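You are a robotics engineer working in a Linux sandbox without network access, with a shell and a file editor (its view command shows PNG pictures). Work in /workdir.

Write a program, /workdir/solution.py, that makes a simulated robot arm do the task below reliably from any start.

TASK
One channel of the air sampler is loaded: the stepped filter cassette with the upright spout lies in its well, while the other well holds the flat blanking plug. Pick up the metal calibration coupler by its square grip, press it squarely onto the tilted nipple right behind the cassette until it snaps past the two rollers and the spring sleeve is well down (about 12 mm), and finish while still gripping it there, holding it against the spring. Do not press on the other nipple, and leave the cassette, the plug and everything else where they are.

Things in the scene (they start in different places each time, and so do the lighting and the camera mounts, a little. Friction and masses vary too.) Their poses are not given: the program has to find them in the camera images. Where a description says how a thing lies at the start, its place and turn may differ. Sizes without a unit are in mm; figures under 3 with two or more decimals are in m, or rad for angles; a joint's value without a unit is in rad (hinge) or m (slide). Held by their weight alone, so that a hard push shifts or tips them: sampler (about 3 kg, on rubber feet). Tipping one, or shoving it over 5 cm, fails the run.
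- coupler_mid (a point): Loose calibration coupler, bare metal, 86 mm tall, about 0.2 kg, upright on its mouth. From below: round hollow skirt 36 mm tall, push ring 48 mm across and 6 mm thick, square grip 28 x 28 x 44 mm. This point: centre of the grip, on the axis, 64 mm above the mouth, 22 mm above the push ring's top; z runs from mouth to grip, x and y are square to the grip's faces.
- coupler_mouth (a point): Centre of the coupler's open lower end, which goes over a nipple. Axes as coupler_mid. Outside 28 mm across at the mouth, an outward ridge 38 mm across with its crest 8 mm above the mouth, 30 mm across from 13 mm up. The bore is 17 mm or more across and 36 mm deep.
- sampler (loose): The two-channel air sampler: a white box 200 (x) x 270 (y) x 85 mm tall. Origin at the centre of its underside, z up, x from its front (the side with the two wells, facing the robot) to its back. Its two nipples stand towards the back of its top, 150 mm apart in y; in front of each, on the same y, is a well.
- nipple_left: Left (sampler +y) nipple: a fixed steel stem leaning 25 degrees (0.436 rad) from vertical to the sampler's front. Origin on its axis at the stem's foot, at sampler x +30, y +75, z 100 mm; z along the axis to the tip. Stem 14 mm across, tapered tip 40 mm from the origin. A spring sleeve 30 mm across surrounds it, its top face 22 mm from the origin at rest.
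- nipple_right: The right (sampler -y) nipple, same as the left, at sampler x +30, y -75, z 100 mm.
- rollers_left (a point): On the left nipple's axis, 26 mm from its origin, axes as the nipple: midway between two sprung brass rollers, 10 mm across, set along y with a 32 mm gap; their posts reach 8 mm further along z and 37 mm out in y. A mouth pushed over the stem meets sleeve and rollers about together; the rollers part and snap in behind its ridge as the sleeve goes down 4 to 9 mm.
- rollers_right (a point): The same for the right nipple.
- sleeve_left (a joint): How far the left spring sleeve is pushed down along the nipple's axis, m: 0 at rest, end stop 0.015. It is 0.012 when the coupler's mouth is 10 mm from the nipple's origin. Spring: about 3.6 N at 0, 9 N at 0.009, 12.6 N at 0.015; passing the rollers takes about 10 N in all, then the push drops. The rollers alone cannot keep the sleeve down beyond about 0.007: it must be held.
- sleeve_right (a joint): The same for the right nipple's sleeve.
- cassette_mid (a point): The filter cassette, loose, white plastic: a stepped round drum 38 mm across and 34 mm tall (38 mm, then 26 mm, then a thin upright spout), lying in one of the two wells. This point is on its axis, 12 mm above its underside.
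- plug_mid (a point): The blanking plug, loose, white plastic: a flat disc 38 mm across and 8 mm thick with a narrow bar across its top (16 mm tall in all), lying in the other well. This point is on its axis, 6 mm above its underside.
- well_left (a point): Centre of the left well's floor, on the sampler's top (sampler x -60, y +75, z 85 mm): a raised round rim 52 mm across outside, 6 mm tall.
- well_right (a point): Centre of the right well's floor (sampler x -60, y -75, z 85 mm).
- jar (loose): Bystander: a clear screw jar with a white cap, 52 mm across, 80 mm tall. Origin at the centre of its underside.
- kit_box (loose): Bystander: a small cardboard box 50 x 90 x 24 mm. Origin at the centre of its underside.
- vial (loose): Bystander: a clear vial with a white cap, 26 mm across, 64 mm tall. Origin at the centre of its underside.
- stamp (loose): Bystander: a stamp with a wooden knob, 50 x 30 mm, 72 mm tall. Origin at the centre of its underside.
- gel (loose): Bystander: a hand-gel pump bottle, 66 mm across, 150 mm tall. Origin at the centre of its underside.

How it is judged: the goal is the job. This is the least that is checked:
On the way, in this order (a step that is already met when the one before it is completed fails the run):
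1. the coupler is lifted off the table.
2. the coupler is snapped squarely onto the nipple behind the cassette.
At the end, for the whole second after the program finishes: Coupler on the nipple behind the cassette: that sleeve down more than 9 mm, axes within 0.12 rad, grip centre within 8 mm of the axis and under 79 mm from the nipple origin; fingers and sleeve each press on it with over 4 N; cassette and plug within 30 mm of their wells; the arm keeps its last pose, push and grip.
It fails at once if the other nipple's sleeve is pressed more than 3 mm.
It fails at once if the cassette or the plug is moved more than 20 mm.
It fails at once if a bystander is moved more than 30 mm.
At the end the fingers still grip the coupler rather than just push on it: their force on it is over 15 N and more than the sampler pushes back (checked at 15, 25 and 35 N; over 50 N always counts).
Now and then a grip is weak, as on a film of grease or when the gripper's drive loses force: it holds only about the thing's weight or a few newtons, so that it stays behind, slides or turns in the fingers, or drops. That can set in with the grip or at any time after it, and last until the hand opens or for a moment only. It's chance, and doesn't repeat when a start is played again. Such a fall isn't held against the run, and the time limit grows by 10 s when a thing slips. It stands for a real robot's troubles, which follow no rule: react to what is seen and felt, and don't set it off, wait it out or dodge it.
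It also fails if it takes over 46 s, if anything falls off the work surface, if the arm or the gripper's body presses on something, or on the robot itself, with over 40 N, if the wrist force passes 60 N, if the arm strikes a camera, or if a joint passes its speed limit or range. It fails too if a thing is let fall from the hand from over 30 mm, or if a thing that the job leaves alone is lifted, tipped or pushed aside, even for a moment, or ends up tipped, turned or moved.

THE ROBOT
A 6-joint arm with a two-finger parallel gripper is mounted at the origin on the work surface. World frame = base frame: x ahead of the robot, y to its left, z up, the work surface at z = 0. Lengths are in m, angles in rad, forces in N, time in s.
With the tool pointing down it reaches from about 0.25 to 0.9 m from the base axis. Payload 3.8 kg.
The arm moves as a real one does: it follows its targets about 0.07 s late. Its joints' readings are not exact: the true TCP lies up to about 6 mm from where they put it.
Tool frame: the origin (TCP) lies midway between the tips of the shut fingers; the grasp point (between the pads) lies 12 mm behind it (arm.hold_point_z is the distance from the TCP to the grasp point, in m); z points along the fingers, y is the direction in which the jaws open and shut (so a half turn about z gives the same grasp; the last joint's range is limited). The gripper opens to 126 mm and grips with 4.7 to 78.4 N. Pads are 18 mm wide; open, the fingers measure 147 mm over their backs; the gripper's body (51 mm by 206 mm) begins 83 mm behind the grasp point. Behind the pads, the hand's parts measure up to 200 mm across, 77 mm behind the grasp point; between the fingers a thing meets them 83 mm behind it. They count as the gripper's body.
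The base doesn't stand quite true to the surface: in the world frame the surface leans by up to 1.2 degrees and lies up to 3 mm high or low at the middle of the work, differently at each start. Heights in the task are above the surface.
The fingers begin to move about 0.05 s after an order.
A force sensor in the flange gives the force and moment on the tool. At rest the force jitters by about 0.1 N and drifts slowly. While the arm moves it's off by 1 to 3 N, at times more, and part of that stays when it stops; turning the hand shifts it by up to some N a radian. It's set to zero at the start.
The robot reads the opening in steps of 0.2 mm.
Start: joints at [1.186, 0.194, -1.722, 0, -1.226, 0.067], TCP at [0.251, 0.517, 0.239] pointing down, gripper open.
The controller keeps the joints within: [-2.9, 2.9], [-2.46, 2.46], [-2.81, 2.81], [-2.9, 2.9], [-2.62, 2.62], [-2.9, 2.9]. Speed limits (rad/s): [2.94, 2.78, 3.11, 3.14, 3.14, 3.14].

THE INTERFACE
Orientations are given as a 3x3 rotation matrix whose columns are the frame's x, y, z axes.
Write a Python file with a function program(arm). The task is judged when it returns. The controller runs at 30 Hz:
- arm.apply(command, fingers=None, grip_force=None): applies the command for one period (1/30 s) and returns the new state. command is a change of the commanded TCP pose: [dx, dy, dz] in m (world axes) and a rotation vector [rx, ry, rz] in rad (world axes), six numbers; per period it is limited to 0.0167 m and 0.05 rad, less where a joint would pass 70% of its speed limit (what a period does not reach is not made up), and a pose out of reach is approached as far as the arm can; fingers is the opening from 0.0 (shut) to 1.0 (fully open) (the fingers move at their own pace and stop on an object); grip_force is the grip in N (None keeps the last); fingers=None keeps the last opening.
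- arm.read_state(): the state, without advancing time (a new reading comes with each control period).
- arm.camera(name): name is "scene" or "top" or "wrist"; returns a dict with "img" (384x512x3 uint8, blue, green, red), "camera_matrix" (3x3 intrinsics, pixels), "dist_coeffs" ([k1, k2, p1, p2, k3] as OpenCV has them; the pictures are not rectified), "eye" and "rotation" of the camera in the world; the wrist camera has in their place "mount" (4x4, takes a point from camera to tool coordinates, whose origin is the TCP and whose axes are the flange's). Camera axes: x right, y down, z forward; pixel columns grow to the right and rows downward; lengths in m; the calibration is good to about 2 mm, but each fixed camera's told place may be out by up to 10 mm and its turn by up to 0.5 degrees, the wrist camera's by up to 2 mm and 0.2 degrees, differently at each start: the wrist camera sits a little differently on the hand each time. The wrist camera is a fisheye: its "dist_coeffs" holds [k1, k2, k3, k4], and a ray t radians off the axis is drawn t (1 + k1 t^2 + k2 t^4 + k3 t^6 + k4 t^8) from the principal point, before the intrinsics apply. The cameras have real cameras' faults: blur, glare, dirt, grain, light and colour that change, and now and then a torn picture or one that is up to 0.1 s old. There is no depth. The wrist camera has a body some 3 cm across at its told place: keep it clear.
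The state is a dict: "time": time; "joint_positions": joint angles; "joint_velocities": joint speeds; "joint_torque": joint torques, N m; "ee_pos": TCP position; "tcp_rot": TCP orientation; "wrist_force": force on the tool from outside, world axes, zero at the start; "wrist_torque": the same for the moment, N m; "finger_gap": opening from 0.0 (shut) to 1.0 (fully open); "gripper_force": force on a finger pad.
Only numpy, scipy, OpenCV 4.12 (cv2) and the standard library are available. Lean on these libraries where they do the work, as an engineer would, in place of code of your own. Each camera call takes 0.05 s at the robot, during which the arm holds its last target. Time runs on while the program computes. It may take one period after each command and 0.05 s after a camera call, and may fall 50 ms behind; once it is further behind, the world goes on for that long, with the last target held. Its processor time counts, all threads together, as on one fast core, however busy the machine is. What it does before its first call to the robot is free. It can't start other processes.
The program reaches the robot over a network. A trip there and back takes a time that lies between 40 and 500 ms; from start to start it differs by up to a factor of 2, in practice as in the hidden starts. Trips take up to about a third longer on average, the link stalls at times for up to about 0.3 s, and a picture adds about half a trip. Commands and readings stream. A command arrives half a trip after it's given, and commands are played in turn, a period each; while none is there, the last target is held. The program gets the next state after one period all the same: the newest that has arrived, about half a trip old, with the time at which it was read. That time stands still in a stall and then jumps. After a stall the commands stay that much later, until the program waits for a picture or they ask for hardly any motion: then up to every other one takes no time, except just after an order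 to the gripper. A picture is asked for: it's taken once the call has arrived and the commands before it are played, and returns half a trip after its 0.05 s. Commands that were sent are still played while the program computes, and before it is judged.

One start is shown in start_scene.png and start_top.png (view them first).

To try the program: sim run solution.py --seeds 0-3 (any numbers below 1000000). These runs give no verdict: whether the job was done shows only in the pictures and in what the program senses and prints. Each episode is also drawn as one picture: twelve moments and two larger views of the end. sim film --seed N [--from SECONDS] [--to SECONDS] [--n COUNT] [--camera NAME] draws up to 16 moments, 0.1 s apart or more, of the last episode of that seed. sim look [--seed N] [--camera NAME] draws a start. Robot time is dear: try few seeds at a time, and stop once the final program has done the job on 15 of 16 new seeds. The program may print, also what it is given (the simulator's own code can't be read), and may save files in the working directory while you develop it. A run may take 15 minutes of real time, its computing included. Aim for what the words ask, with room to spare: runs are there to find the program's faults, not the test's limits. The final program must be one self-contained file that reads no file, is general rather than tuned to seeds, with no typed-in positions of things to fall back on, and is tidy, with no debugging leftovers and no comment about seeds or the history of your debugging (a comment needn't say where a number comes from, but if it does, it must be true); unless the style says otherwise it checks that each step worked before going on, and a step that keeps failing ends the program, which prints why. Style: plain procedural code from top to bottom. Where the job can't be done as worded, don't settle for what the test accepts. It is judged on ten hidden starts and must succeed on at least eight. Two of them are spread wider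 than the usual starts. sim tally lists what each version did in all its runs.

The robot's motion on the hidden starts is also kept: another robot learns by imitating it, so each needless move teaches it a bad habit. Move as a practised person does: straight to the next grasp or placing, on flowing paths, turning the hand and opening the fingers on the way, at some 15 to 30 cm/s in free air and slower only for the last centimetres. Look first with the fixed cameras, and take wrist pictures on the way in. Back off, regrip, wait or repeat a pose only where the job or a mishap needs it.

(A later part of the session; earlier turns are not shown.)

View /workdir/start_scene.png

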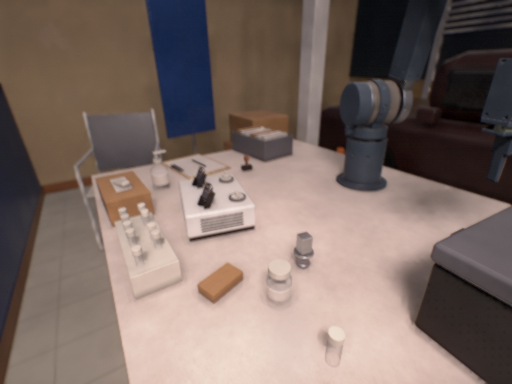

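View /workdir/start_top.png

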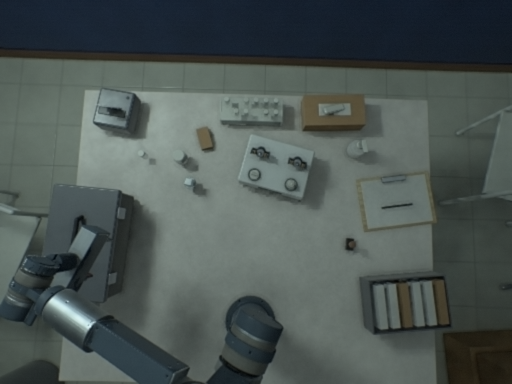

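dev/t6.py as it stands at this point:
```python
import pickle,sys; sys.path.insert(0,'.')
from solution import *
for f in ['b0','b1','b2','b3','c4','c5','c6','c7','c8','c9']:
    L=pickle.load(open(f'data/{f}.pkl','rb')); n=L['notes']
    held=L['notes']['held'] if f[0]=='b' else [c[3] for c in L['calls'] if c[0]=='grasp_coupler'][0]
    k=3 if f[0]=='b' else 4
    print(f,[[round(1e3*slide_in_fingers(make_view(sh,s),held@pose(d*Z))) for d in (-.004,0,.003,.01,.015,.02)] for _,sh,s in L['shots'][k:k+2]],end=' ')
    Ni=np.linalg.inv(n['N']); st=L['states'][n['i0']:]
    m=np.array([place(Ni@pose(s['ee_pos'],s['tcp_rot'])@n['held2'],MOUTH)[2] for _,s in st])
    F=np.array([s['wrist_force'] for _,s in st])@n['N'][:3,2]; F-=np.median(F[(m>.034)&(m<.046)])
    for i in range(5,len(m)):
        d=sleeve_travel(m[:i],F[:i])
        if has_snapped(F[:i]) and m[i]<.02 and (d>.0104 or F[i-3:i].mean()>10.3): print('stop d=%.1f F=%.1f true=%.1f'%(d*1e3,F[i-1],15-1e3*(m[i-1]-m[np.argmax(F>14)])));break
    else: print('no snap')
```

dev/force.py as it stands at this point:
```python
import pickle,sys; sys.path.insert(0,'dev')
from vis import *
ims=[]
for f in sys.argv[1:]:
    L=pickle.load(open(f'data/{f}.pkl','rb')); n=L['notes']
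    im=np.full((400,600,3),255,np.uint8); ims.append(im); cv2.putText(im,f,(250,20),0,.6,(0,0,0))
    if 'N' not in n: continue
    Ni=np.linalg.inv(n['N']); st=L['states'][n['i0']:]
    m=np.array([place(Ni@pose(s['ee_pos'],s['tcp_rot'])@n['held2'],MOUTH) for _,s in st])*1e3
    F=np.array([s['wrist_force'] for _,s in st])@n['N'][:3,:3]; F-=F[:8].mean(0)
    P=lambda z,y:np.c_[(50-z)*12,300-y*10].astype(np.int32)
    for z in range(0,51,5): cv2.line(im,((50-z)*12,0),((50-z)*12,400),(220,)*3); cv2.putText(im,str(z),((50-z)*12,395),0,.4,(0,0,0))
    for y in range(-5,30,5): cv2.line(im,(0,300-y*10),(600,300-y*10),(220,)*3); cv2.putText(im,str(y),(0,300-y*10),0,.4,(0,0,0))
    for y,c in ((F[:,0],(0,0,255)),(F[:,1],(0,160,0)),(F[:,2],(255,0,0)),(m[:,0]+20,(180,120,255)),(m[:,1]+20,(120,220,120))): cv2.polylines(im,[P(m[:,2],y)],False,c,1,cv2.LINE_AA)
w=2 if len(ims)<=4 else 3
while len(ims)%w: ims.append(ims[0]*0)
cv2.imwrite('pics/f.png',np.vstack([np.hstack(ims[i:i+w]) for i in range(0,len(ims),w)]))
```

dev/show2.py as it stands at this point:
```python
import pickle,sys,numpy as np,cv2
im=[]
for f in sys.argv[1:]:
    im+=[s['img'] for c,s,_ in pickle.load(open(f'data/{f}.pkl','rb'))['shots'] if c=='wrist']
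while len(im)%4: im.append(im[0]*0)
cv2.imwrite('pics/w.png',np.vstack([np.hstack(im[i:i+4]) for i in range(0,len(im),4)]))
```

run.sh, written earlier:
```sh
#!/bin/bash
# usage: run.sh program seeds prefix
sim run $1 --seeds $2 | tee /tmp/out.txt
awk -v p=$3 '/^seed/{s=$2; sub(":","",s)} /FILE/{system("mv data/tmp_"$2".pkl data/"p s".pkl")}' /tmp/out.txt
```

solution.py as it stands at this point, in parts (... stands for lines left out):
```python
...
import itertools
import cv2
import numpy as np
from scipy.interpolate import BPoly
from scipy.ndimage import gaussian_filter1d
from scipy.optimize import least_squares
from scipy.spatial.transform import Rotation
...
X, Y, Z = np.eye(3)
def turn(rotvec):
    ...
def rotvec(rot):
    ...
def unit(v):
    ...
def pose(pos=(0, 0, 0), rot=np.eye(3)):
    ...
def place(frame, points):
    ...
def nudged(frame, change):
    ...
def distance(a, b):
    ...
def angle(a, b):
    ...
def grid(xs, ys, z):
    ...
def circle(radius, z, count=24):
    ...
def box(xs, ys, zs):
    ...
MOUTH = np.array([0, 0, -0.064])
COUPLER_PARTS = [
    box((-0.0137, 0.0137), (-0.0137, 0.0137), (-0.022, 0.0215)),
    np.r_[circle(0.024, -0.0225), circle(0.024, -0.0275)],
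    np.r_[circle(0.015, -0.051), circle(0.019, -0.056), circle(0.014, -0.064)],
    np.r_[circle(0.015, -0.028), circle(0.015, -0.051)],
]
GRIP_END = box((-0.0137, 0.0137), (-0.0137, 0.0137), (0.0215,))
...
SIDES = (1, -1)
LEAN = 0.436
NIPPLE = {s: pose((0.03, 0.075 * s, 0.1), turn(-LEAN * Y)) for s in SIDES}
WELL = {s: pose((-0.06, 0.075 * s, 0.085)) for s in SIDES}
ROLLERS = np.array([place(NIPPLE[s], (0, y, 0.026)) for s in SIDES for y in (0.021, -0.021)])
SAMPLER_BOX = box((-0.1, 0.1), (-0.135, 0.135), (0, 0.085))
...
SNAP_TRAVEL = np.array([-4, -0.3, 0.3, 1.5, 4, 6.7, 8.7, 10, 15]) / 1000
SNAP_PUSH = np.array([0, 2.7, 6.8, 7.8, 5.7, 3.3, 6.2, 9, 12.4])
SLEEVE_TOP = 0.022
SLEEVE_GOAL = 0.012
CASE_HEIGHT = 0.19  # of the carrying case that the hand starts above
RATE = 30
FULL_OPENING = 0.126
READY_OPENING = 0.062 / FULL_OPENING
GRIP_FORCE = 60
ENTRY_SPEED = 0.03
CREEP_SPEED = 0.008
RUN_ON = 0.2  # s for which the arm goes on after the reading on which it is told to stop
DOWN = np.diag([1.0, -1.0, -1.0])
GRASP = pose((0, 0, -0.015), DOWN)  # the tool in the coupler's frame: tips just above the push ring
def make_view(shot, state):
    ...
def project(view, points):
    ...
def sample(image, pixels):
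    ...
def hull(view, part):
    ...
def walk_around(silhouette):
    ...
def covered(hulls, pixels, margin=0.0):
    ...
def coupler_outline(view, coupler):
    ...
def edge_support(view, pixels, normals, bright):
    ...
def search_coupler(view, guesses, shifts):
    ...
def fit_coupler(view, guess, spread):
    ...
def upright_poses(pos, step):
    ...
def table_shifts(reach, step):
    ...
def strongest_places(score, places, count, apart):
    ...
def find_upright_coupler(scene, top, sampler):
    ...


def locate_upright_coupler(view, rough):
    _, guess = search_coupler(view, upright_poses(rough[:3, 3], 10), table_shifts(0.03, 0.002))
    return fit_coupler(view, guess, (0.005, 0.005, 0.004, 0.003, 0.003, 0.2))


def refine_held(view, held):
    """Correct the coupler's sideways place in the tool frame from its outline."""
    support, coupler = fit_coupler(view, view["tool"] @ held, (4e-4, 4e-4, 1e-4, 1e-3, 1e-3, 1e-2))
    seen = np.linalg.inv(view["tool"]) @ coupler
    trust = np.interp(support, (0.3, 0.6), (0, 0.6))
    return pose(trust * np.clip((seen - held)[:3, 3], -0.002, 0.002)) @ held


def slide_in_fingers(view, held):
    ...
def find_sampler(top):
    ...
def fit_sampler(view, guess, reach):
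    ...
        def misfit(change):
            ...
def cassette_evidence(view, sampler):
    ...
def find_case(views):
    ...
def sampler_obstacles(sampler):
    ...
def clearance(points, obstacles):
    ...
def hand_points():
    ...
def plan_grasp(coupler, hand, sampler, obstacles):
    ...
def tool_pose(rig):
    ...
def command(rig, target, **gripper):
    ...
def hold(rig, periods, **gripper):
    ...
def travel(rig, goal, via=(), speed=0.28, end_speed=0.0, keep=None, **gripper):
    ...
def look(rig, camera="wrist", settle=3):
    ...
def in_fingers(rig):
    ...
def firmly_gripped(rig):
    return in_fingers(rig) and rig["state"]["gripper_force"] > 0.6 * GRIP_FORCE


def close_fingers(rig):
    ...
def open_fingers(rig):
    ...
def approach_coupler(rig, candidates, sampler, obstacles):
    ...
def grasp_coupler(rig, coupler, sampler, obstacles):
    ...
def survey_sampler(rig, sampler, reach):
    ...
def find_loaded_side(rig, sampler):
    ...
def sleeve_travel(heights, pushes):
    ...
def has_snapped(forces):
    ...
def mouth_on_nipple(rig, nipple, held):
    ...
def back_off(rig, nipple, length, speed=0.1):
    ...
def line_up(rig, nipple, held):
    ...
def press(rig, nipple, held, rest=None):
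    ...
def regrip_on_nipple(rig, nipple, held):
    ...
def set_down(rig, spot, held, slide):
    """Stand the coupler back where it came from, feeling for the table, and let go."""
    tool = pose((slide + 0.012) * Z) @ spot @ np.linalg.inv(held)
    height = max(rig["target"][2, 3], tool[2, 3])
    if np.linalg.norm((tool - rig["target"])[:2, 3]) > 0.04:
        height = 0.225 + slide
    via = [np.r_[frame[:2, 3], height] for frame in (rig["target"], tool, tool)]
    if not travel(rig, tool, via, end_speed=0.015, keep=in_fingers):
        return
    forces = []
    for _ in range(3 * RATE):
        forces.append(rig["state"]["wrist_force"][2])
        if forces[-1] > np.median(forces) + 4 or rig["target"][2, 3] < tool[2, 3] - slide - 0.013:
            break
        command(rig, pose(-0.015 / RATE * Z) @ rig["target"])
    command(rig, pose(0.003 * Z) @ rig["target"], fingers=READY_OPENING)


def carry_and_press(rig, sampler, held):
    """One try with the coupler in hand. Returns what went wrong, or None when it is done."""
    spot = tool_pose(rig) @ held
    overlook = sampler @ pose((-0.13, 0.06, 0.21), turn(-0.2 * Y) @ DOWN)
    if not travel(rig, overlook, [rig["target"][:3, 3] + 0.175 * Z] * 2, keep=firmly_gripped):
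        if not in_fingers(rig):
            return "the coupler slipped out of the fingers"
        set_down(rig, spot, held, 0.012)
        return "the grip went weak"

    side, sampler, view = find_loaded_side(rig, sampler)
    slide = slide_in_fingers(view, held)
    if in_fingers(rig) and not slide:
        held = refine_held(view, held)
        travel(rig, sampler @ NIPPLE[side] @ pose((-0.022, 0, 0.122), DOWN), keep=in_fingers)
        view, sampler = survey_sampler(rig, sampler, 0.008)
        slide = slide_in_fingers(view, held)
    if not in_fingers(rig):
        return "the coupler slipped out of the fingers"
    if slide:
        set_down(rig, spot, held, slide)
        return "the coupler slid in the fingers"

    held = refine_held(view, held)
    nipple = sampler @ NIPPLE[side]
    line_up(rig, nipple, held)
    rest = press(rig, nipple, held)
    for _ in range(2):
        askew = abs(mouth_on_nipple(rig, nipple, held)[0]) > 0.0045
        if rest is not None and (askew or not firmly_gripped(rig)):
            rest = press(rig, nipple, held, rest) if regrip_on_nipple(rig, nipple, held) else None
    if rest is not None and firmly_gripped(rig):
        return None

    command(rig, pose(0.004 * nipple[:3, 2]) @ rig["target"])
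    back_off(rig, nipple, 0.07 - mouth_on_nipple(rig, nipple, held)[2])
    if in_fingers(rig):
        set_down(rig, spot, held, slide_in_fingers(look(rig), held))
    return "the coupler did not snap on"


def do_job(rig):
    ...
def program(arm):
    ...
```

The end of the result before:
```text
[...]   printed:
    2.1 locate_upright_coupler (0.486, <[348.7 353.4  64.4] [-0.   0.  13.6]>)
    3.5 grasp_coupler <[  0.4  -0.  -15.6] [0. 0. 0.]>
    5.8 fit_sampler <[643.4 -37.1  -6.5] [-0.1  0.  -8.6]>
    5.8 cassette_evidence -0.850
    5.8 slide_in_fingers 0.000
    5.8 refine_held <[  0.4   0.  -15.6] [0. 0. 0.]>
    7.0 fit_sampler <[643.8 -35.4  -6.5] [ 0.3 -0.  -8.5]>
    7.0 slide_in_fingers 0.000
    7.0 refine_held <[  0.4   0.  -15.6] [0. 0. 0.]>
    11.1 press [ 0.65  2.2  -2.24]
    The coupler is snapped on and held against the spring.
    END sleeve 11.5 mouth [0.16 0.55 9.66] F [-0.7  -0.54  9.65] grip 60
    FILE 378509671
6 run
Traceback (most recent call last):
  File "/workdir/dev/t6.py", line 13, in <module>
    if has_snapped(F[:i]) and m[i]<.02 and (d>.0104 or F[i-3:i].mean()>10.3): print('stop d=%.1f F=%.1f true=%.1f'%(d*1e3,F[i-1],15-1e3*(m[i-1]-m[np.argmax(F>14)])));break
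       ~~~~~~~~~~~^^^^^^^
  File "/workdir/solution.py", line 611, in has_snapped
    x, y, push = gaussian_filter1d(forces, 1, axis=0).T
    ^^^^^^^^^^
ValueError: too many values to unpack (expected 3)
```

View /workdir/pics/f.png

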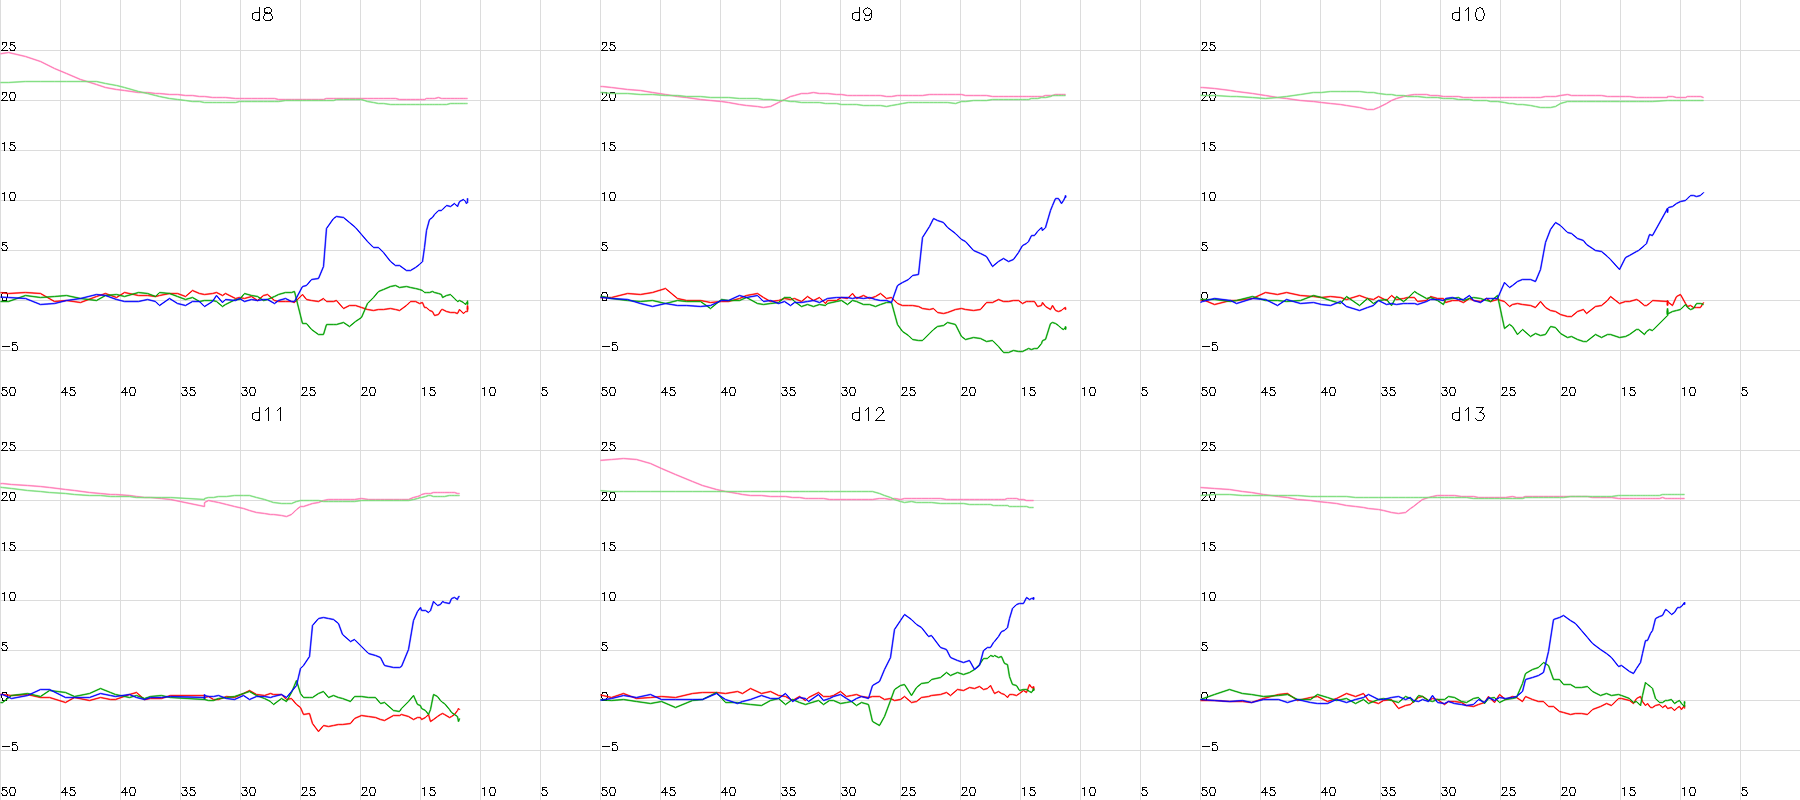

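```bash
cd /workdir; python3 - <<'E'
import pickle,numpy as np
np.set_printoptions(precision=1,suppress=True)
L=pickle.load(open('data/d11.pkl','rb'))
for c,s in L['states'][::2]:
    if 3.8<s['time']<8.3: print(s['time'],s['ee_pos']*1e3,round(s['finger_gap']*126,1),round(s['gripper_force'],1),s['wrist_force'])
E
sed -i '/Ni=np/,$d' dev/t6.py; sed -i "s/,end=' ')/)/" dev/t6.py; python3 dev/t6.py; ls -t pics | head -8; cp $(ls -t pics/film_*_11.png | head -1) pics/z1.png
```

View /workdir/pics/z1.png

```text
3.975 [523.7 309.9  49.7] 61.9 0.0 [-1.2  1.1  0.5]
4.05 [524.6 310.1  49.7] 61.9 0.0 [-1.7  1.   0.5]
4.0917 [525.6 310.7  49.7] 61.9 0.0 [-1.2  0.4  0.7]
4.175 [526.4 311.1  49. ] 61.9 0.0 [-1.4  0.7  0.5]
4.2417 [526.3 311.1  48.5] 57.1 0.0 [-1.4  1.1  0.2]
4.3167 [526.3 311.   48.2] 43.1 0.0 [-1.2  0.6  0.2]
4.375 [526.2 311.   48.1] 30.4 0.0 [-1.1  0.5  0.4]
4.4417 [526.2 311.   48. ] 27.8 59.5 [-1.5  1.3  3.2]
4.5167 [526.3 310.9  48. ] 27.8 59.5 [-1.4  1.1  5.2]
4.5833 [526.2 310.9  47.9] 27.6 60.1 [-1.9  0.4  4.3]
4.6333 [526.3 310.9  47.9] 27.8 34.4 [-1.2  1.7  4.2]
4.7167 [526.2 310.8  47.7] 27.8 32.0 [-1.2  2.   3.7]
4.775 [526.2 310.8  47.7] 27.8 31.9 [-1.3  1.7  3.4]
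4.8417 [526.2 310.8  47.8] 27.8 31.9 [-1.1  2.1  0.9]
4.9167 [524.9 308.8  51.3] 27.8 31.9 [-1.4  0.9 -4.7]
4.9667 [523.8 307.3  58.2] 27.8 31.9 [-1.  -0.3 -3.2]
5.0333 [524.  306.3  70.5] 27.8 31.9 [-1.  -0.2 -1.6]
5.1083 [524.7 305.9  83.1] 27.8 31.9 [-2.2  1.1  0.2]
5.1667 [525.3 306.2  88.8] 27.8 31.9 [-1.   0.5 -0.1]
5.2417 [526.3 307.8  90.9] 27.8 31.9 [-1.9 -0.1 -3. ]
5.3167 [527.6 309.3  90.8] 27.8 31.9 [-1.8  1.2 -1. ]
5.3833 [527.3 309.2  87.1] 27.8 31.9 [-1.   1.3 -0.5]
5.4333 [527.  309.   82.8] 27.8 31.9 [-1.5  0.9 -1.1]
5.5083 [526.1 309.6  76.6] 27.8 31.9 [-1.   1.5 -2.3]
5.575 [525.4 310.1  73.2] 27.8 31.9 [-1.2  0.5 -1.7]
5.6417 [525.5 310.7  71.8] 27.8 31.9 [-1.6  1.  -1.8]
5.7167 [525.9 311.3  71.3] 27.8 31.9 [-1.3  0.2 -1.7]
5.775 [526.3 311.8  71. ] 27.8 31.9 [-1.3  0.4 -1. ]
5.8417 [526.6 312.1  70.3] 27.8 31.9 [-1.1  0.3 -1.5]
5.9167 [526.9 312.5  69.4] 27.8 31.9 [-0.8  0.4 -1.4]
5.9833 [527.1 312.7  68.4] 27.8 31.9 [-1.5  0.8 -1.4]
6.0333 [527.3 312.8  67.7] 27.8 31.9 [-1.4  0.4 -1.6]
6.1083 [527.5 313.1  66.7] 27.8 31.9 [-1.6  0.9 -1.1]
6.175 [527.7 313.2  65.8] 27.8 31.9 [-1.7  1.  -1.6]
6.25 [528.  313.5  64.8] 27.8 31.9 [-1.2  0.8 -1.5]
6.3083 [528.2 313.6  64.1] 27.8 31.9 [-1.6  0.6 -1.4]
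6.375 [528.3 313.7  63.2] 27.8 31.9 [-1.7  0.6 -1.3]
6.45 [527.8 313.3  61.6] 27.8 31.9 [-1.6  0.8 -1.1]
6.5083 [527.2 312.9  60.3] 27.8 31.9 [-1.6  1.3 -1.7]
6.575 [526.7 312.6  59. ] 27.8 31.9 [-1.2  0.7 -1.5]
6.6417 [526.5 312.5  57.8] 27.8 31.9 [-1.3  1.5 -1.3]
6.7083 [526.4 312.4  56.7] 27.8 31.9 [-0.7  1.1 -2.3]
6.775 [526.4 312.4  55.7] 27.8 31.9 [-1.1  1.3 -1.6]
6.85 [526.4 312.4  54.6] 27.8 31.9 [-1.1  1.3 -1.7]
6.9083 [526.3 312.4  53.7] 27.8 31.9 [-0.4  0.8 -1.3]
6.9833 [526.3 312.3  52.5] 27.8 31.9 [-0.5  1.  -1.5]
7.05 [526.3 312.3  51.5] 27.8 31.9 [-1.5  1.4 -1.2]
7.1083 [526.2 312.3  50.6] 27.8 31.9 [-1.5  0.8 -1.4]
7.1667 [526.3 312.2  49.7] 27.8 31.9 [-1.5  0.9 -1.5]
7.2333 [526.5 311.8  48.7] 27.8 31.9 [-1.1  1.2 -1.9]
7.3 [526.7 311.7  48.8] 31.5 0.0 [-0.7  1.2  1.4]
7.3833 [526.6 311.5  48.7] 46.8 0.0 [-1.2  0.8  0.3]
7.45 [526.7 311.5  48.7] 58.0 0.0 [-1.2  1.2  0.7]
7.5167 [526.7 311.5  48.7] 61.0 0.0 [-1.1  0.7  0.9]
7.5833 [526.7 311.5  48.7] 61.7 0.0 [-1.4  0.9  0.6]
7.6417 [526.6 311.5  48.7] 61.9 0.0 [-1.1  0.7  0.4]
7.7083 [526.1 311.1  48.7] 61.9 0.0 [-1.2  0.8  0.4]
7.7833 [525.3 310.5  49.7] 61.9 0.0 [-0.4  0.9 -0.4]
7.825 [524.6 310.1  51.8] 61.9 0.0 [-0.3  0.9 -1.1]
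7.9083 [522.3 308.5  61. ] 61.9 0.0 [-1.6  0.1 -1.8]
7.975 [520.  306.9  73.5] 61.9 0.0 [-1.8  1.8 -0.2]
8.0417 [518.3 305.9  89.8] 61.9 0.0 [-1.3  0.  -1.4]
8.1083 [517.5 305.7 107.1] 61.9 0.0 [-1.2  1.1  0.1]
8.175 [517.5 305.7 122.1] 61.9 0.0 [-0.1  0.4  1. ]
8.2417 [517.6 306.  132.5] 61.9 0.0 [-1.7  0.2  1.4]
b0 [[0, 0, 0, 0, 10, 15], [0, 0, 0, 0, 10, 15]]
b1 [[0, 0, 0, 9, 14, 19], [0, 0, 0, 9, 14, 19]]
b2 [[0, 0, 0, 0, 10, 15], [0, 0, 0, 0, 8, 13]]
b3 [[0, 0, 0, 0, 0, 0], [0, 0, 0, 0, 0, 0]]
c4 [[0, 0, 0, 12, 17, 0], [0, 0, 0, 10, 15, 20]]
c5 [[0, 0, 0, 0, 13, 0], [0, 0, 0, 0, 0, 0]]
c6 [[0, 0, 0, 13, 0, 0], [0, 0, 0, 0, 0, 0]]
c7 [[0, 0, 0, 13, 18, 23], [0, 0, 0, 13, 18, 23]]
c8 [[0, 0, 0, 0, 0, 0], [0, 0, 0, 0, 0, 0]]
c9 [[0, 0, 0, 10, 15, 20], [0, 0, 0, 0, 0, 16]]
f.png
film_35_13.png
film_35_12.png
film_35_11.png
film_35_10.png
film_35_9.png
film_35_8.png
z1.png
```

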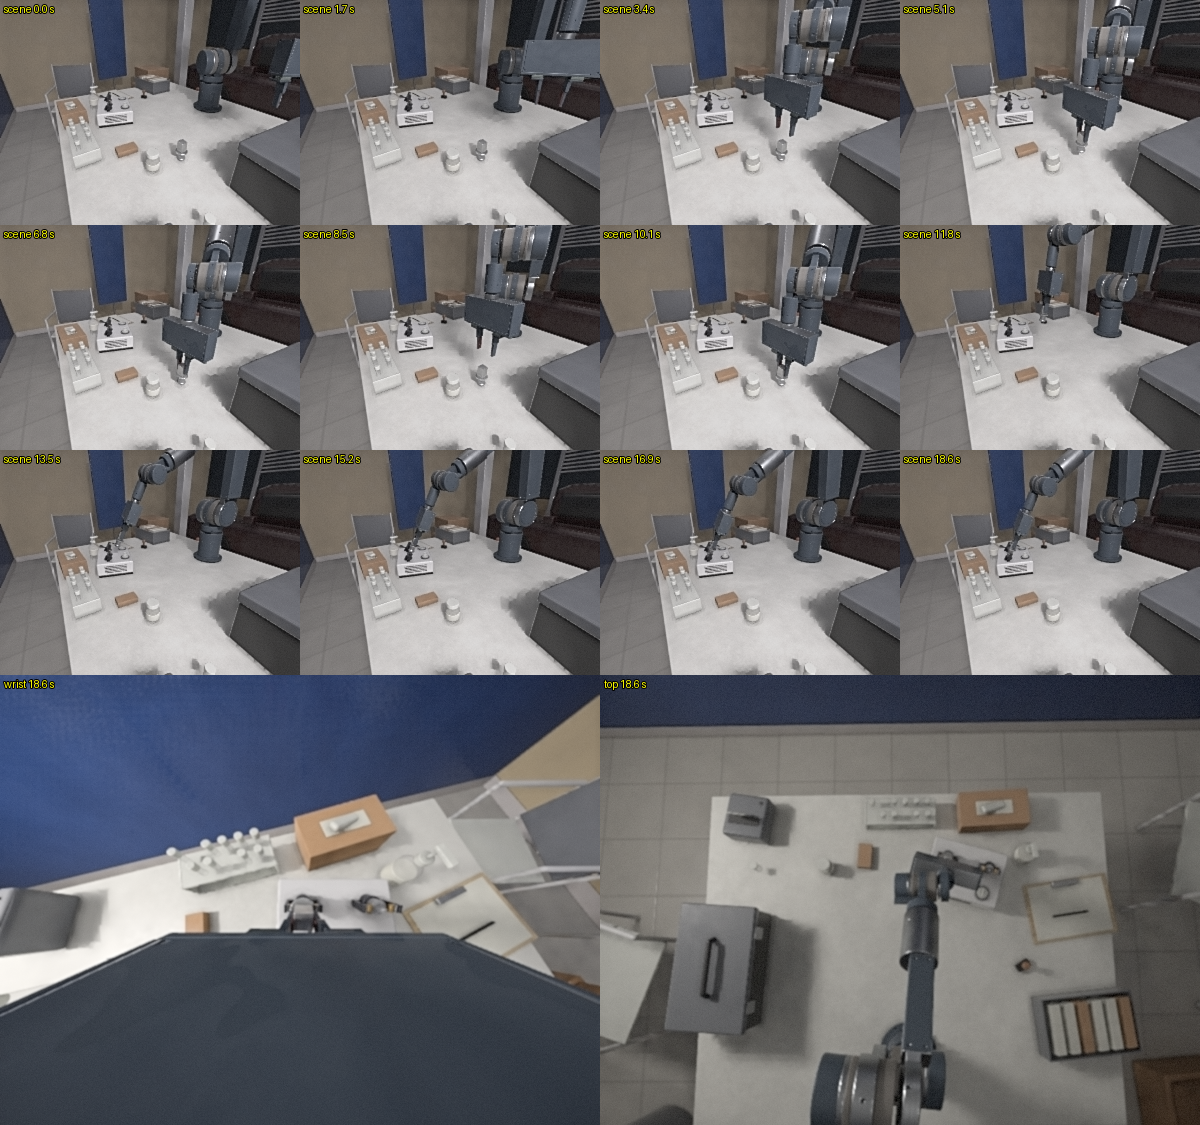

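```bash
cd /workdir; sed -i 's/> 0.6 \* GRIP_FORCE/> 0.85 * GRIP_FORCE/; s/tool\[2, 3\] - slide - 0.013/tool[2, 3] - slide - 0.014/' solution.py
cat > dev/fault.py <<'E'

_F=dict(n=None,done=False)
def _fault(k):
    st=_LOG['states'][-1][1] if _LOG['states'] else None
    if _F['n'] is None:
        if st and st['gripper_force']>50: _F['n']=0
        return k
    _F['n']+=1
    if _F['done']: return k
    if (k.get('fingers') or 0)>.3: _F['done']=True; return k
    if MODE=='stay' and _F['n']>=3:
        if st['ee_pos'][2]>.088: _F['done']=True; return dict(fingers=0.)
        return dict(fingers=.029/.126)
    if MODE=='press' and 'N' in _LOG['notes']: return dict(grip_force=4.7)
    if MODE=='drop' and _F['n']>=WHEN:
        if _F['n']>WHEN+6: _F['done']=True; return dict(fingers=0.)
        return dict(fingers=.030/.126)
    if MODE=='slide' and any(c[0]=='refine_held' for c in _LOG['calls']):
        _F['m']=_F.get('m',0)+1
        if 15<=_F['m']<17: return dict(fingers=.0285/.126)
        if _F['m']==17: _F['done']=True; return dict(fingers=0.)
    return k
E
cat > dev/inj.sh <<'E'
(cat solution.py dev/wrap.py dev/fault.py; echo "MODE='$1'; WHEN=${3:-25}") > dev/fault_$1.py; dev/run.sh dev/fault_$1.py $2 $1 | grep -v 'refine_held\|fit_sampler'
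E
bash dev/inj.sh press 14; bash dev/inj.sh slide 15; bash dev/inj.sh drop 2-3 28; python3 dev/force.py press14 slide15; python3 dev/show2.py drop2 drop3
```

View /workdir/pics/f.png

View /workdir/pics/w.png

```text
seed 14: ran (19.6 s, 0.56 s of it while the program computed)
  peaks (forces smoothed over 0.04 s; joint_speed as a share of its limit): {'wrist_N': 8.76, 'joint_speed': 0.49}
  printed:
    3.1 locate_upright_coupler (0.550, <[615.4 188.8  58.7] [-0.   0.1 74.1]>)
    4.7 grasp_coupler <[ -0.6   0.  -15.7] [0. 0. 0.]>
    7.2 cassette_evidence 0.604
    7.2 slide_in_fingers 0.000
    8.1 slide_in_fingers 0.000
    12.1 press [-0.2   0.41 -2.05]
    14.3 regrip_on_nipple False
    Trouble: the coupler did not snap on
    17.6 locate_upright_coupler (0.057, <[585.7 220.1  59.7] [ 0.   0.  73.4]>)
    18.0 locate_upright_coupler (0.051, <[594.9 219.9  58.7] [ 0.  -0.  74.6]>)
    Stopped: no standing coupler is to be seen
    END sleeve -3.5 mouth [136.97 252.65 -73.95] F [0.97 0.11 1.79] grip 0
    FILE 343971062
seed 14 drawn, picture: /workdir/pics/film_36_14.png
1 run
seed 15: stopped at 10.52 s: the force at the wrist passed 60 N (10.52 s, 0.34 s of it while the program computed)
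  peaks (forces smoothed over 0.04 s; joint_speed as a share of its limit): {'wrist_N': 61.18, 'joint_speed': 0.28}
  printed:
    2.3 locate_upright_coupler (0.497, <[364.5 282.1  67.3] [-0.  -0.1  7.5]>)
    3.9 grasp_coupler <[ -0.7   0.  -14.3] [0. 0. 0.]>
    5.9 cassette_evidence 0.656
    5.9 slide_in_fingers 0.000
    7.0 slide_in_fingers 0.000
    10.4 press None
    FILE 331317979
seed 15 drawn, picture: /workdir/pics/film_37_15.png
1 run
seed 2: ran (10.35 s, 0.52 s of it while the program computed)
  peaks (forces smoothed over 0.04 s; joint_speed as a share of its limit): {'wrist_N': 4.43, 'joint_speed': 0.35}
  printed:
    2.7 locate_upright_coupler (0.629, <[494.1 250.   61.1] [-0.1  0.  76. ]>)
    4.9 grasp_coupler <[  0.    0.  -14.1] [0. 0. 0.]>
    6.6 set_down None
    Trouble: the grip went weak
    8.4 locate_upright_coupler (0.061, <[465.4 228.4  60.9] [ 0.   0.  55.6]>)
    8.8 locate_upright_coupler (0.076, <[465.2 226.5  60.8] [ 0.   0.  60.7]>)
    Stopped: no standing coupler is to be seen
    FILE 334643218
seed 3: ran (9.4 s, 0.52 s of it while the program computed)
  peaks (forces smoothed over 0.04 s; joint_speed as a share of its limit): {'wrist_N': 4.47, 'joint_speed': 0.19}
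  printed:
    2.9 locate_upright_coupler (0.576, <[588.1 269.2  62.3] [-0.1  0.  65. ]>)
    4.4 grasp_coupler <[ -0.1   0.  -15.5] [0. 0. 0.]>
    6.0 set_down None
    Trouble: the grip went weak
    7.5 locate_upright_coupler (0.036, <[604.4 239.5  62.5] [ 0.  -0.  52.8]>)
    7.9 locate_upright_coupler (0.045, <[605.6 238.1  62.9] [-0.  -0.  50.9]>)
    Stopped: no standing coupler is to be seen
    FILE 323008517
seed 2 drawn, picture: /workdir/pics/film_39_2.png
seed 3 drawn, picture: /workdir/pics/film_39_3.png
2 run
```

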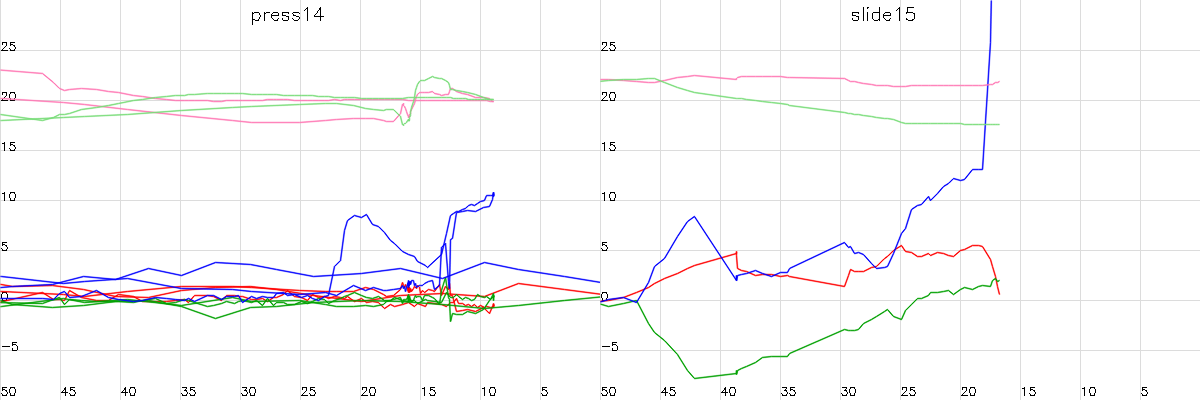

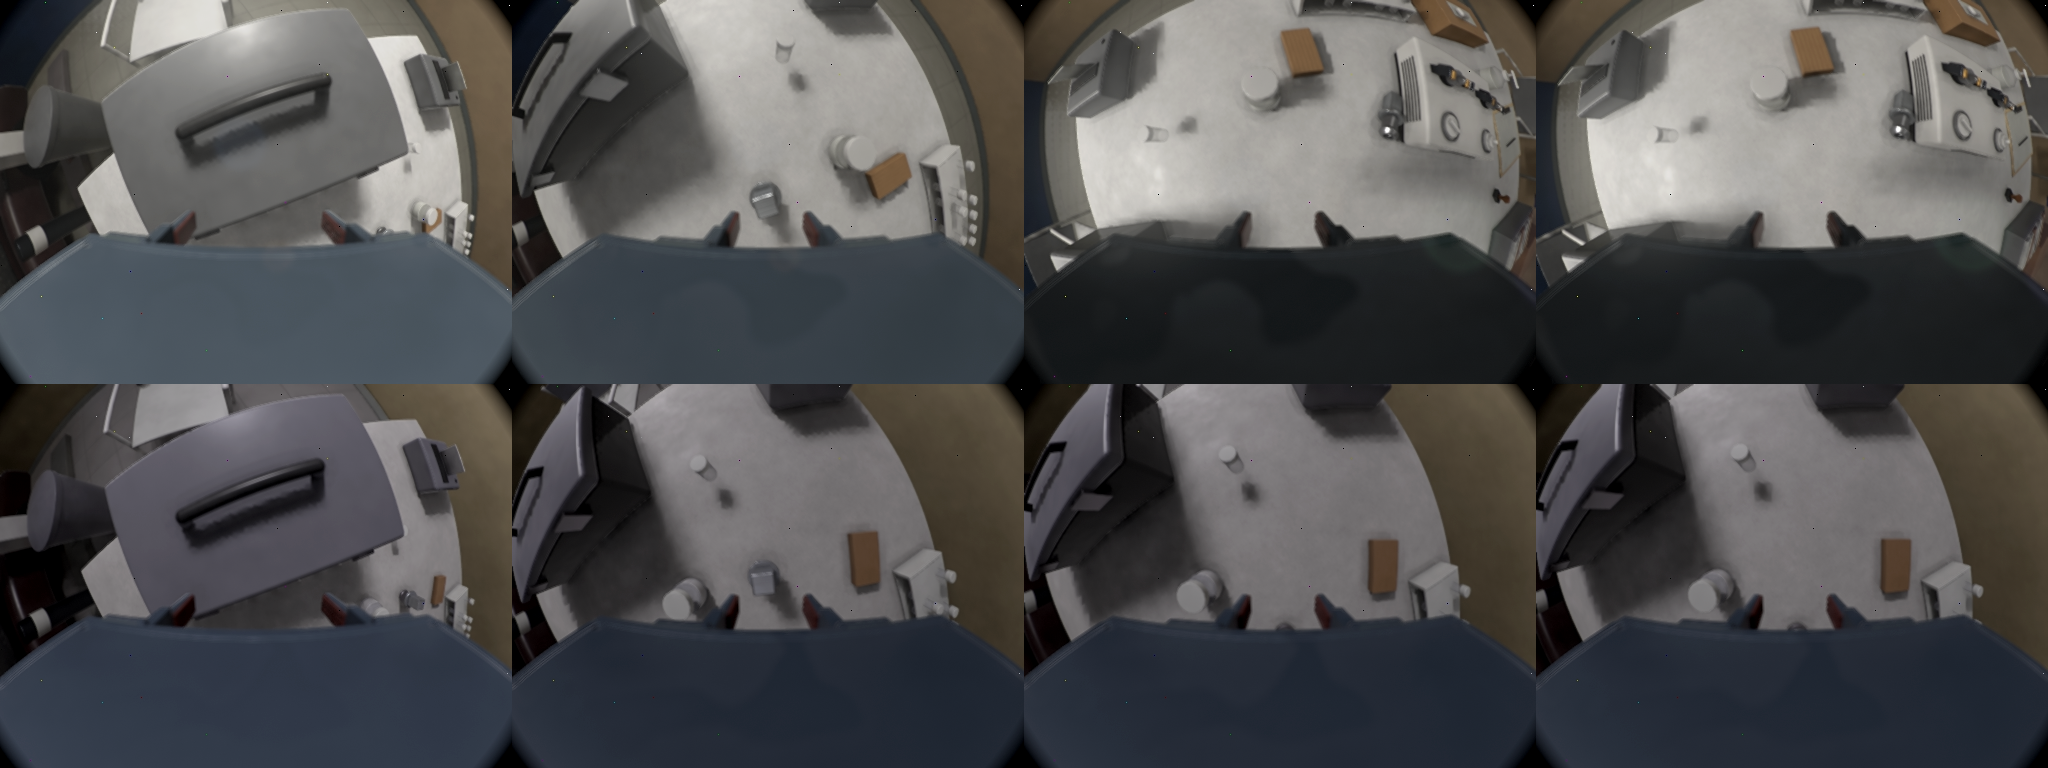

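```bash
cd /workdir; python3 - <<'E'
import pickle,numpy as np,cv2
from solution import *
np.set_printoptions(precision=1,suppress=True)
for f,a,b in(('press14',12,14.4),('slide15',7.5,11)):
  L=pickle.load(open(f'data/{f}.pkl','rb')); n=L['notes']; T=L['shots'][0][2]['ee_pos']+np.cumsum([c[:3] for c,_ in L['states']],0)
  for (c,s),t in list(zip(L['states'],T))[::2]:
    if a<s['time']<b: print(s['time'],mouth_on_nipple(dict(state=s),n['N'],n['held2'])*1e3,'lead',(s['ee_pos']-t)@n['N'][:3,:3]*1e3,round(s['finger_gap']*126,1),round(s['gripper_force'],1),s['wrist_force']@n['N'][:3,:3])
cv2.imwrite('pics/z1.png',np.hstack([cv2.resize(s['img'][165:255,215:305],None,fx=5,fy=5,interpolation=cv2.INTER_CUBIC) for _,s,_ in L['shots'][4:6]]))
E
sim film --seed 14 --from 12 --to 14.5 --n 8 --camera wrist
```

View /workdir/pics/z1.png

```text
12.025 [-0.1  0.1  9. ] lead [ 0.  -0.   0.4] 28.2 4.6 [-1.7  1.1  8.5]
12.0917 [-0.2  0.1  8.9] lead [ 0.  -0.   0.3] 28.2 4.6 [-1.5  0.9  8.5]
12.1583 [-0.2  0.1  8.9] lead [ 0.  -0.   0.2] 28.2 4.6 [-1.7  1.1  8.5]
12.225 [-0.2  0.1  8.9] lead [ 0.  -0.  -0.4] 28.2 4.6 [-1.4  1.1  8.4]
12.2917 [-0.2  0.1  8.9] lead [ 0.  -0.  -1.8] 28.2 4.6 [-1.7  0.9  8.7]
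12.3583 [-0.2  0.1  8.9] lead [ 0.  -0.  -3.7] 28.2 4.6 [-1.5  0.9  8.5]
12.4167 [-0.2  0.1  8.9] lead [ 0.  -0.  -5.4] 28.2 4.6 [-1.6  0.9  8.8]
12.4917 [0.1 0.  9.2] lead [ 0.3 -0.1 -6.1] 28.2 4.6 [-2.3  0.6  7.4]
12.5583 [ 0.3  0.5 10.4] lead [ 0.4  0.4 -5.2] 28.2 4.7 [-2.2 -0.7  6.9]
12.6167 [ 0.7  0.9 11.5] lead [ 0.8  0.7 -4.1] 28.2 4.7 [-2.1 -0.8  6.9]
12.6917 [ 1.1  1.  12.3] lead [ 1.2  0.9 -3.3] 27.6 59.8 [-0.6 -0.8  4.2]
12.7583 [ 0.8  1.4 12.5] lead [ 0.9  1.2 -3.1] 30.2 0.0 [ 0.6  0.7 -0.8]
12.8167 [ 0.5  1.9 12.9] lead [ 0.7  1.7 -2.7] 39.8 1.4 [0.3 2.9 3.7]
12.8833 [ 0.6  2.2 13.4] lead [ 0.7  1.9 -2.2] 53.6 0.1 [ 0.5  0.1 -0.5]
12.95 [ 0.8  2.3 14. ] lead [ 0.9  2.1 -1.6] 59.9 0.0 [-0.   0.8 -0. ]
13.025 [ 0.8  2.  14.6] lead [ 1.   2.2 -1. ] 61.7 0.0 [-0.3  1.  -0.3]
13.0917 [ 0.8  1.9 15. ] lead [ 1.2  2.7 -0.6] 61.9 0.0 [-0.4  1.  -0.5]
13.1583 [ 0.6  1.6 15.2] lead [ 1.1  3.  -0.4] 61.9 0.0 [ 0.4  1.  -0.6]
13.2167 [ 0.1  0.9 15.3] lead [ 0.8  2.7 -0.2] 61.9 0.0 [ 0.2  1.  -0.3]
13.2833 [-0.5 -0.2 15.5] lead [ 0.2  1.9 -0. ] 61.9 0.0 [ 0.1  0.6 -0.1]
13.3583 [-1.1 -1.2 15.8] lead [-0.4  0.9  0.2] 61.9 0.0 [ 0.1  0.7 -0.5]
13.4083 [-1.4 -1.7 15.8] lead [-0.6  0.4  0.3] 61.9 0.0 [-0.3  1.  -0.4]
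13.4917 [-1.6 -2.  15.9] lead [-0.8  0.1  0.3] 60.4 0.0 [ 0.2  0.8 -0.3]
13.5583 [-1.7 -2.  15.9] lead [-0.9  0.1  0.3] 49.6 0.0 [-0.2  0.8 -0.4]
13.625 [-1.7 -2.  15.9] lead [-0.9  0.1  0.3] 35.9 0.0 [-0.1  1.  -0.6]
13.6917 [-1.7 -2.  15.9] lead [-0.9  0.1  0.3] 21.2 0.0 [-0.1  0.5 -0.7]
13.7417 [-1.7 -2.  15.9] lead [-0.9  0.1  0.3] 9.8 0.0 [ 0.1  0.6 -0.1]
13.825 [-1.7 -2.  15.9] lead [-0.9  0.1  0.3] 1.7 0.0 [ 0.1  0.9 -0.6]
13.8917 [-1.7 -2.  15.9] lead [-0.9  0.1  0.3] 0.4 0.0 [-0.2  1.  -0.5]
13.95 [-1.7 -2.  15.9] lead [-0.9  0.1  0.3] 0.4 0.0 [-0.1  0.8 -0.5]
14.0167 [-1.7 -2.  15.9] lead [-0.9  0.1  0.3] 0.4 0.0 [-0.1  0.9 -0.4]
14.0833 [-1.7 -2.  15.9] lead [-0.9  0.1  0.3] 0.4 0.0 [ 0.1  0.9 -0.4]
14.1583 [-1.7 -2.  15.9] lead [-0.9  0.1  0.3] 0.4 0.0 [ 0.2  0.6 -0.3]
14.225 [-1.7 -2.  15.9] lead [-0.9  0.1  0.4] 0.4 0.0 [-0.1  1.2 -0.2]
14.2917 [-1.1 -2.2 16.1] lead [-0.4 -0.1  0.6] 0.4 0.0 [ 0.2  0.7 -0.7]
14.35 [-0.6 -2.4 16.3] lead [ 0.1 -0.3 -3.3] 0.4 0.0 [ 0.3  0.7 -0.7]
7.5417 [-20.3   0.7  73.7] lead [-1.3  0.9  2.3] 27.6 60.0 [ 0.4 -1.8 -0.8]
7.6167 [-20.3   0.7  73.7] lead [-4.4  0.9  3.6] 27.6 60.0 [ 1.1 -1.7 -0.5]
7.6833 [-21.2   0.6  72.6] lead [-9.2  0.7  4.4] 27.6 60.0 [ 0.7 -1.5 -0.2]
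7.725 [-21.8   0.5  71.4] lead [-14.3   0.7   5.3] 27.6 60.0 [-0.5 -2.3 -1.3]
7.8167 [-17.5   1.7  68.8] lead [-14.2   1.8   5.3] 27.6 60.0 [-0.4 -1.5 -1.1]
7.875 [-11.6   1.9  67.3] lead [-10.9   2.    7.1] 27.6 60.0 [ 0.7 -1.9 -1.8]
7.9583 [-3.4  2.3 64.6] lead [-3.5  2.3  7.3] 27.6 60.0 [ 0.1 -1.6 -1.7]
8.0083 [ 0.1  2.2 62.4] lead [-0.1  2.2  7.4] 27.6 60.0 [ 0.7 -1.3 -0.9]
8.0917 [ 1.7  1.4 58.2] lead [1.6 1.4 5.2] 27.6 60.0 [ 0.6 -1.1 -0.7]
8.15 [ 1.2  0.9 55.9] lead [1.2 1.  4.9] 27.6 60.0 [ 0.3 -1.8 -0.6]
8.2167 [ 1.5  1.1 54.2] lead [1.5 1.2 5.2] 27.6 60.0 [ 0.7 -1.4 -0.5]
8.2917 [ 1.9  1.5 52.6] lead [1.9 1.6 5.6] 27.6 60.0 [ 0.6 -1.7 -0.4]
8.35 [ 2.1  1.7 51.1] lead [2.1 1.9 6.1] 27.6 60.0 [ 0.1 -1.5 -0.4]
8.4167 [ 2.   1.9 49.3] lead [2.2 2.1 6.2] 27.6 60.0 [ 0.3 -2.2 -0.7]
8.4917 [ 1.8  2.1 47. ] lead [2.  2.3 5.7] 27.6 60.0 [ 1.1 -1.6 -1. ]
8.5417 [ 1.8  2.1 45.5] lead [2.1 2.4 5.9] 27.6 59.9 [ 2.  -4.8  2.6]
8.6167 [ 2.2  1.3 43.5] lead [2.6 1.8 5.5] 27.6 59.9 [ 3.  -7.   5.7]
8.675 [ 2.5  0.8 42.2] lead [2.8 1.6 5.6] 27.6 59.9 [ 3.8 -9.4  7.6]
8.675 [ 2.5  0.8 42.2] lead [2.8 1.9 7. ] 27.6 59.9 [ 3.8 -9.4  7.6]
8.675 [ 2.5  0.8 42.2] lead [2.8 2.2 8.5] 27.6 59.9 [ 3.8 -9.4  7.6]
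8.8833 [ 2.1  0.1 38.6] lead [2.4 1.9 6.2] 27.6 59.9 [ 5.2 -8.6  1.7]
8.95 [ 2.3  0.1 38.5] lead [2.5 2.2 7.3] 27.6 59.9 [ 3.6 -8.5  1.7]
9.0083 [ 2.4  0.1 37.8] lead [2.6 2.3 7.8] 27.6 59.9 [ 3.2 -8.2  1.9]
9.075 [ 2.4 -0.1 36.5] lead [2.6 2.4 7.6] 27.6 59.9 [ 2.9 -7.3  1.9]
9.1417 [ 2.3 -0.4 34.9] lead [2.6 2.4 7.1] 27.6 59.9 [ 2.7 -7.2  2. ]
9.175 [ 2.2 -0.5 34.2] lead [2.6 2.5 7.4] 27.6 59.9 [ 2.7 -6.9  2.5]
9.175 [ 2.2 -0.5 34.2] lead [2.6 2.7 8.3] 27.6 59.9 [ 2.7 -6.9  2.5]
9.175 [ 2.2 -0.5 34.2] lead [2.7 2.9 9.3] 27.6 59.9 [ 2.7 -6.9  2.5]
9.175 [ 2.2 -0.5 34.2] lead [ 2.7  3.1 10.2] 27.6 59.9 [ 2.7 -6.9  2.5]
9.4833 [ 2.  -1.3 29.3] lead [2.5 2.4 6.3] 27.6 59.9 [ 2.8 -4.6  4.5]
9.55 [ 1.8 -1.4 28.8] lead [2.3 2.5 6.7] 27.6 59.9 [ 3.2 -4.5  4. ]
9.6167 [ 1.6 -1.6 28. ] lead [2.2 2.4 6.9] 27.6 59.9 [ 3.2 -3.9  3.8]
9.6833 [ 1.5 -1.7 27. ] lead [2.  2.3 6.7] 27.6 59.9 [ 3.7 -3.2  2.4]
9.7417 [ 1.4 -1.9 26. ] lead [1.9 2.3 6.7] 27.6 59.9 [ 4.7 -2.5  2.6]
9.8167 [ 1.3 -2.3 24.9] lead [1.7 2.  6.5] 27.6 59.9 [ 5.8 -3.5  5.9]
9.8833 [ 1.4 -2.4 24. ] lead [1.6 1.9 6.6] 27.6 60.0 [ 5.1 -2.   8.3]
9.95 [ 1.4 -2.4 23.2] lead [1.6 1.9 6.7] 27.6 60.0 [ 4.7 -1.4  8.8]
10.0083 [ 1.5 -2.4 22.4] lead [1.5 1.9 6.8] 27.6 60.0 [ 4.8 -0.8  9.2]
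10.0833 [ 1.5 -2.4 21.4] lead [1.3 1.9 6.8] 27.6 60.0 [ 5.  -0.7 10.6]
10.1417 [ 1.5 -2.4 20.6] lead [1.2 1.9 6.9] 27.6 60.0 [ 4.7 -1.  11.4]
10.2083 [ 1.4 -2.4 19.6] lead [1.  1.9 6.8] 27.6 60.0 [ 5.5 -0.2 11.3]
10.2833 [ 1.4 -2.4 18.5] lead [0.8 1.9 6.6] 27.6 60.0 [ 5.8 -0.2 12.3]
10.3583 [ 1.5 -2.4 17.5] lead [0.7 1.8 6.6] 27.6 60.0 [ 4.4 -0.2 25. ]
10.425 [ 1.7 -2.5 17. ] lead [0.9 1.8 2.1] 27.6 60.0 [ 2.7  0.6 47. ]
10.4833 [ 1.9 -2.4 16.7] lead [1.1 1.9 1.4] 27.6 60.0 [ 0.9  0.4 59.8]
picture: /workdir/pics/part_0_14.png
```

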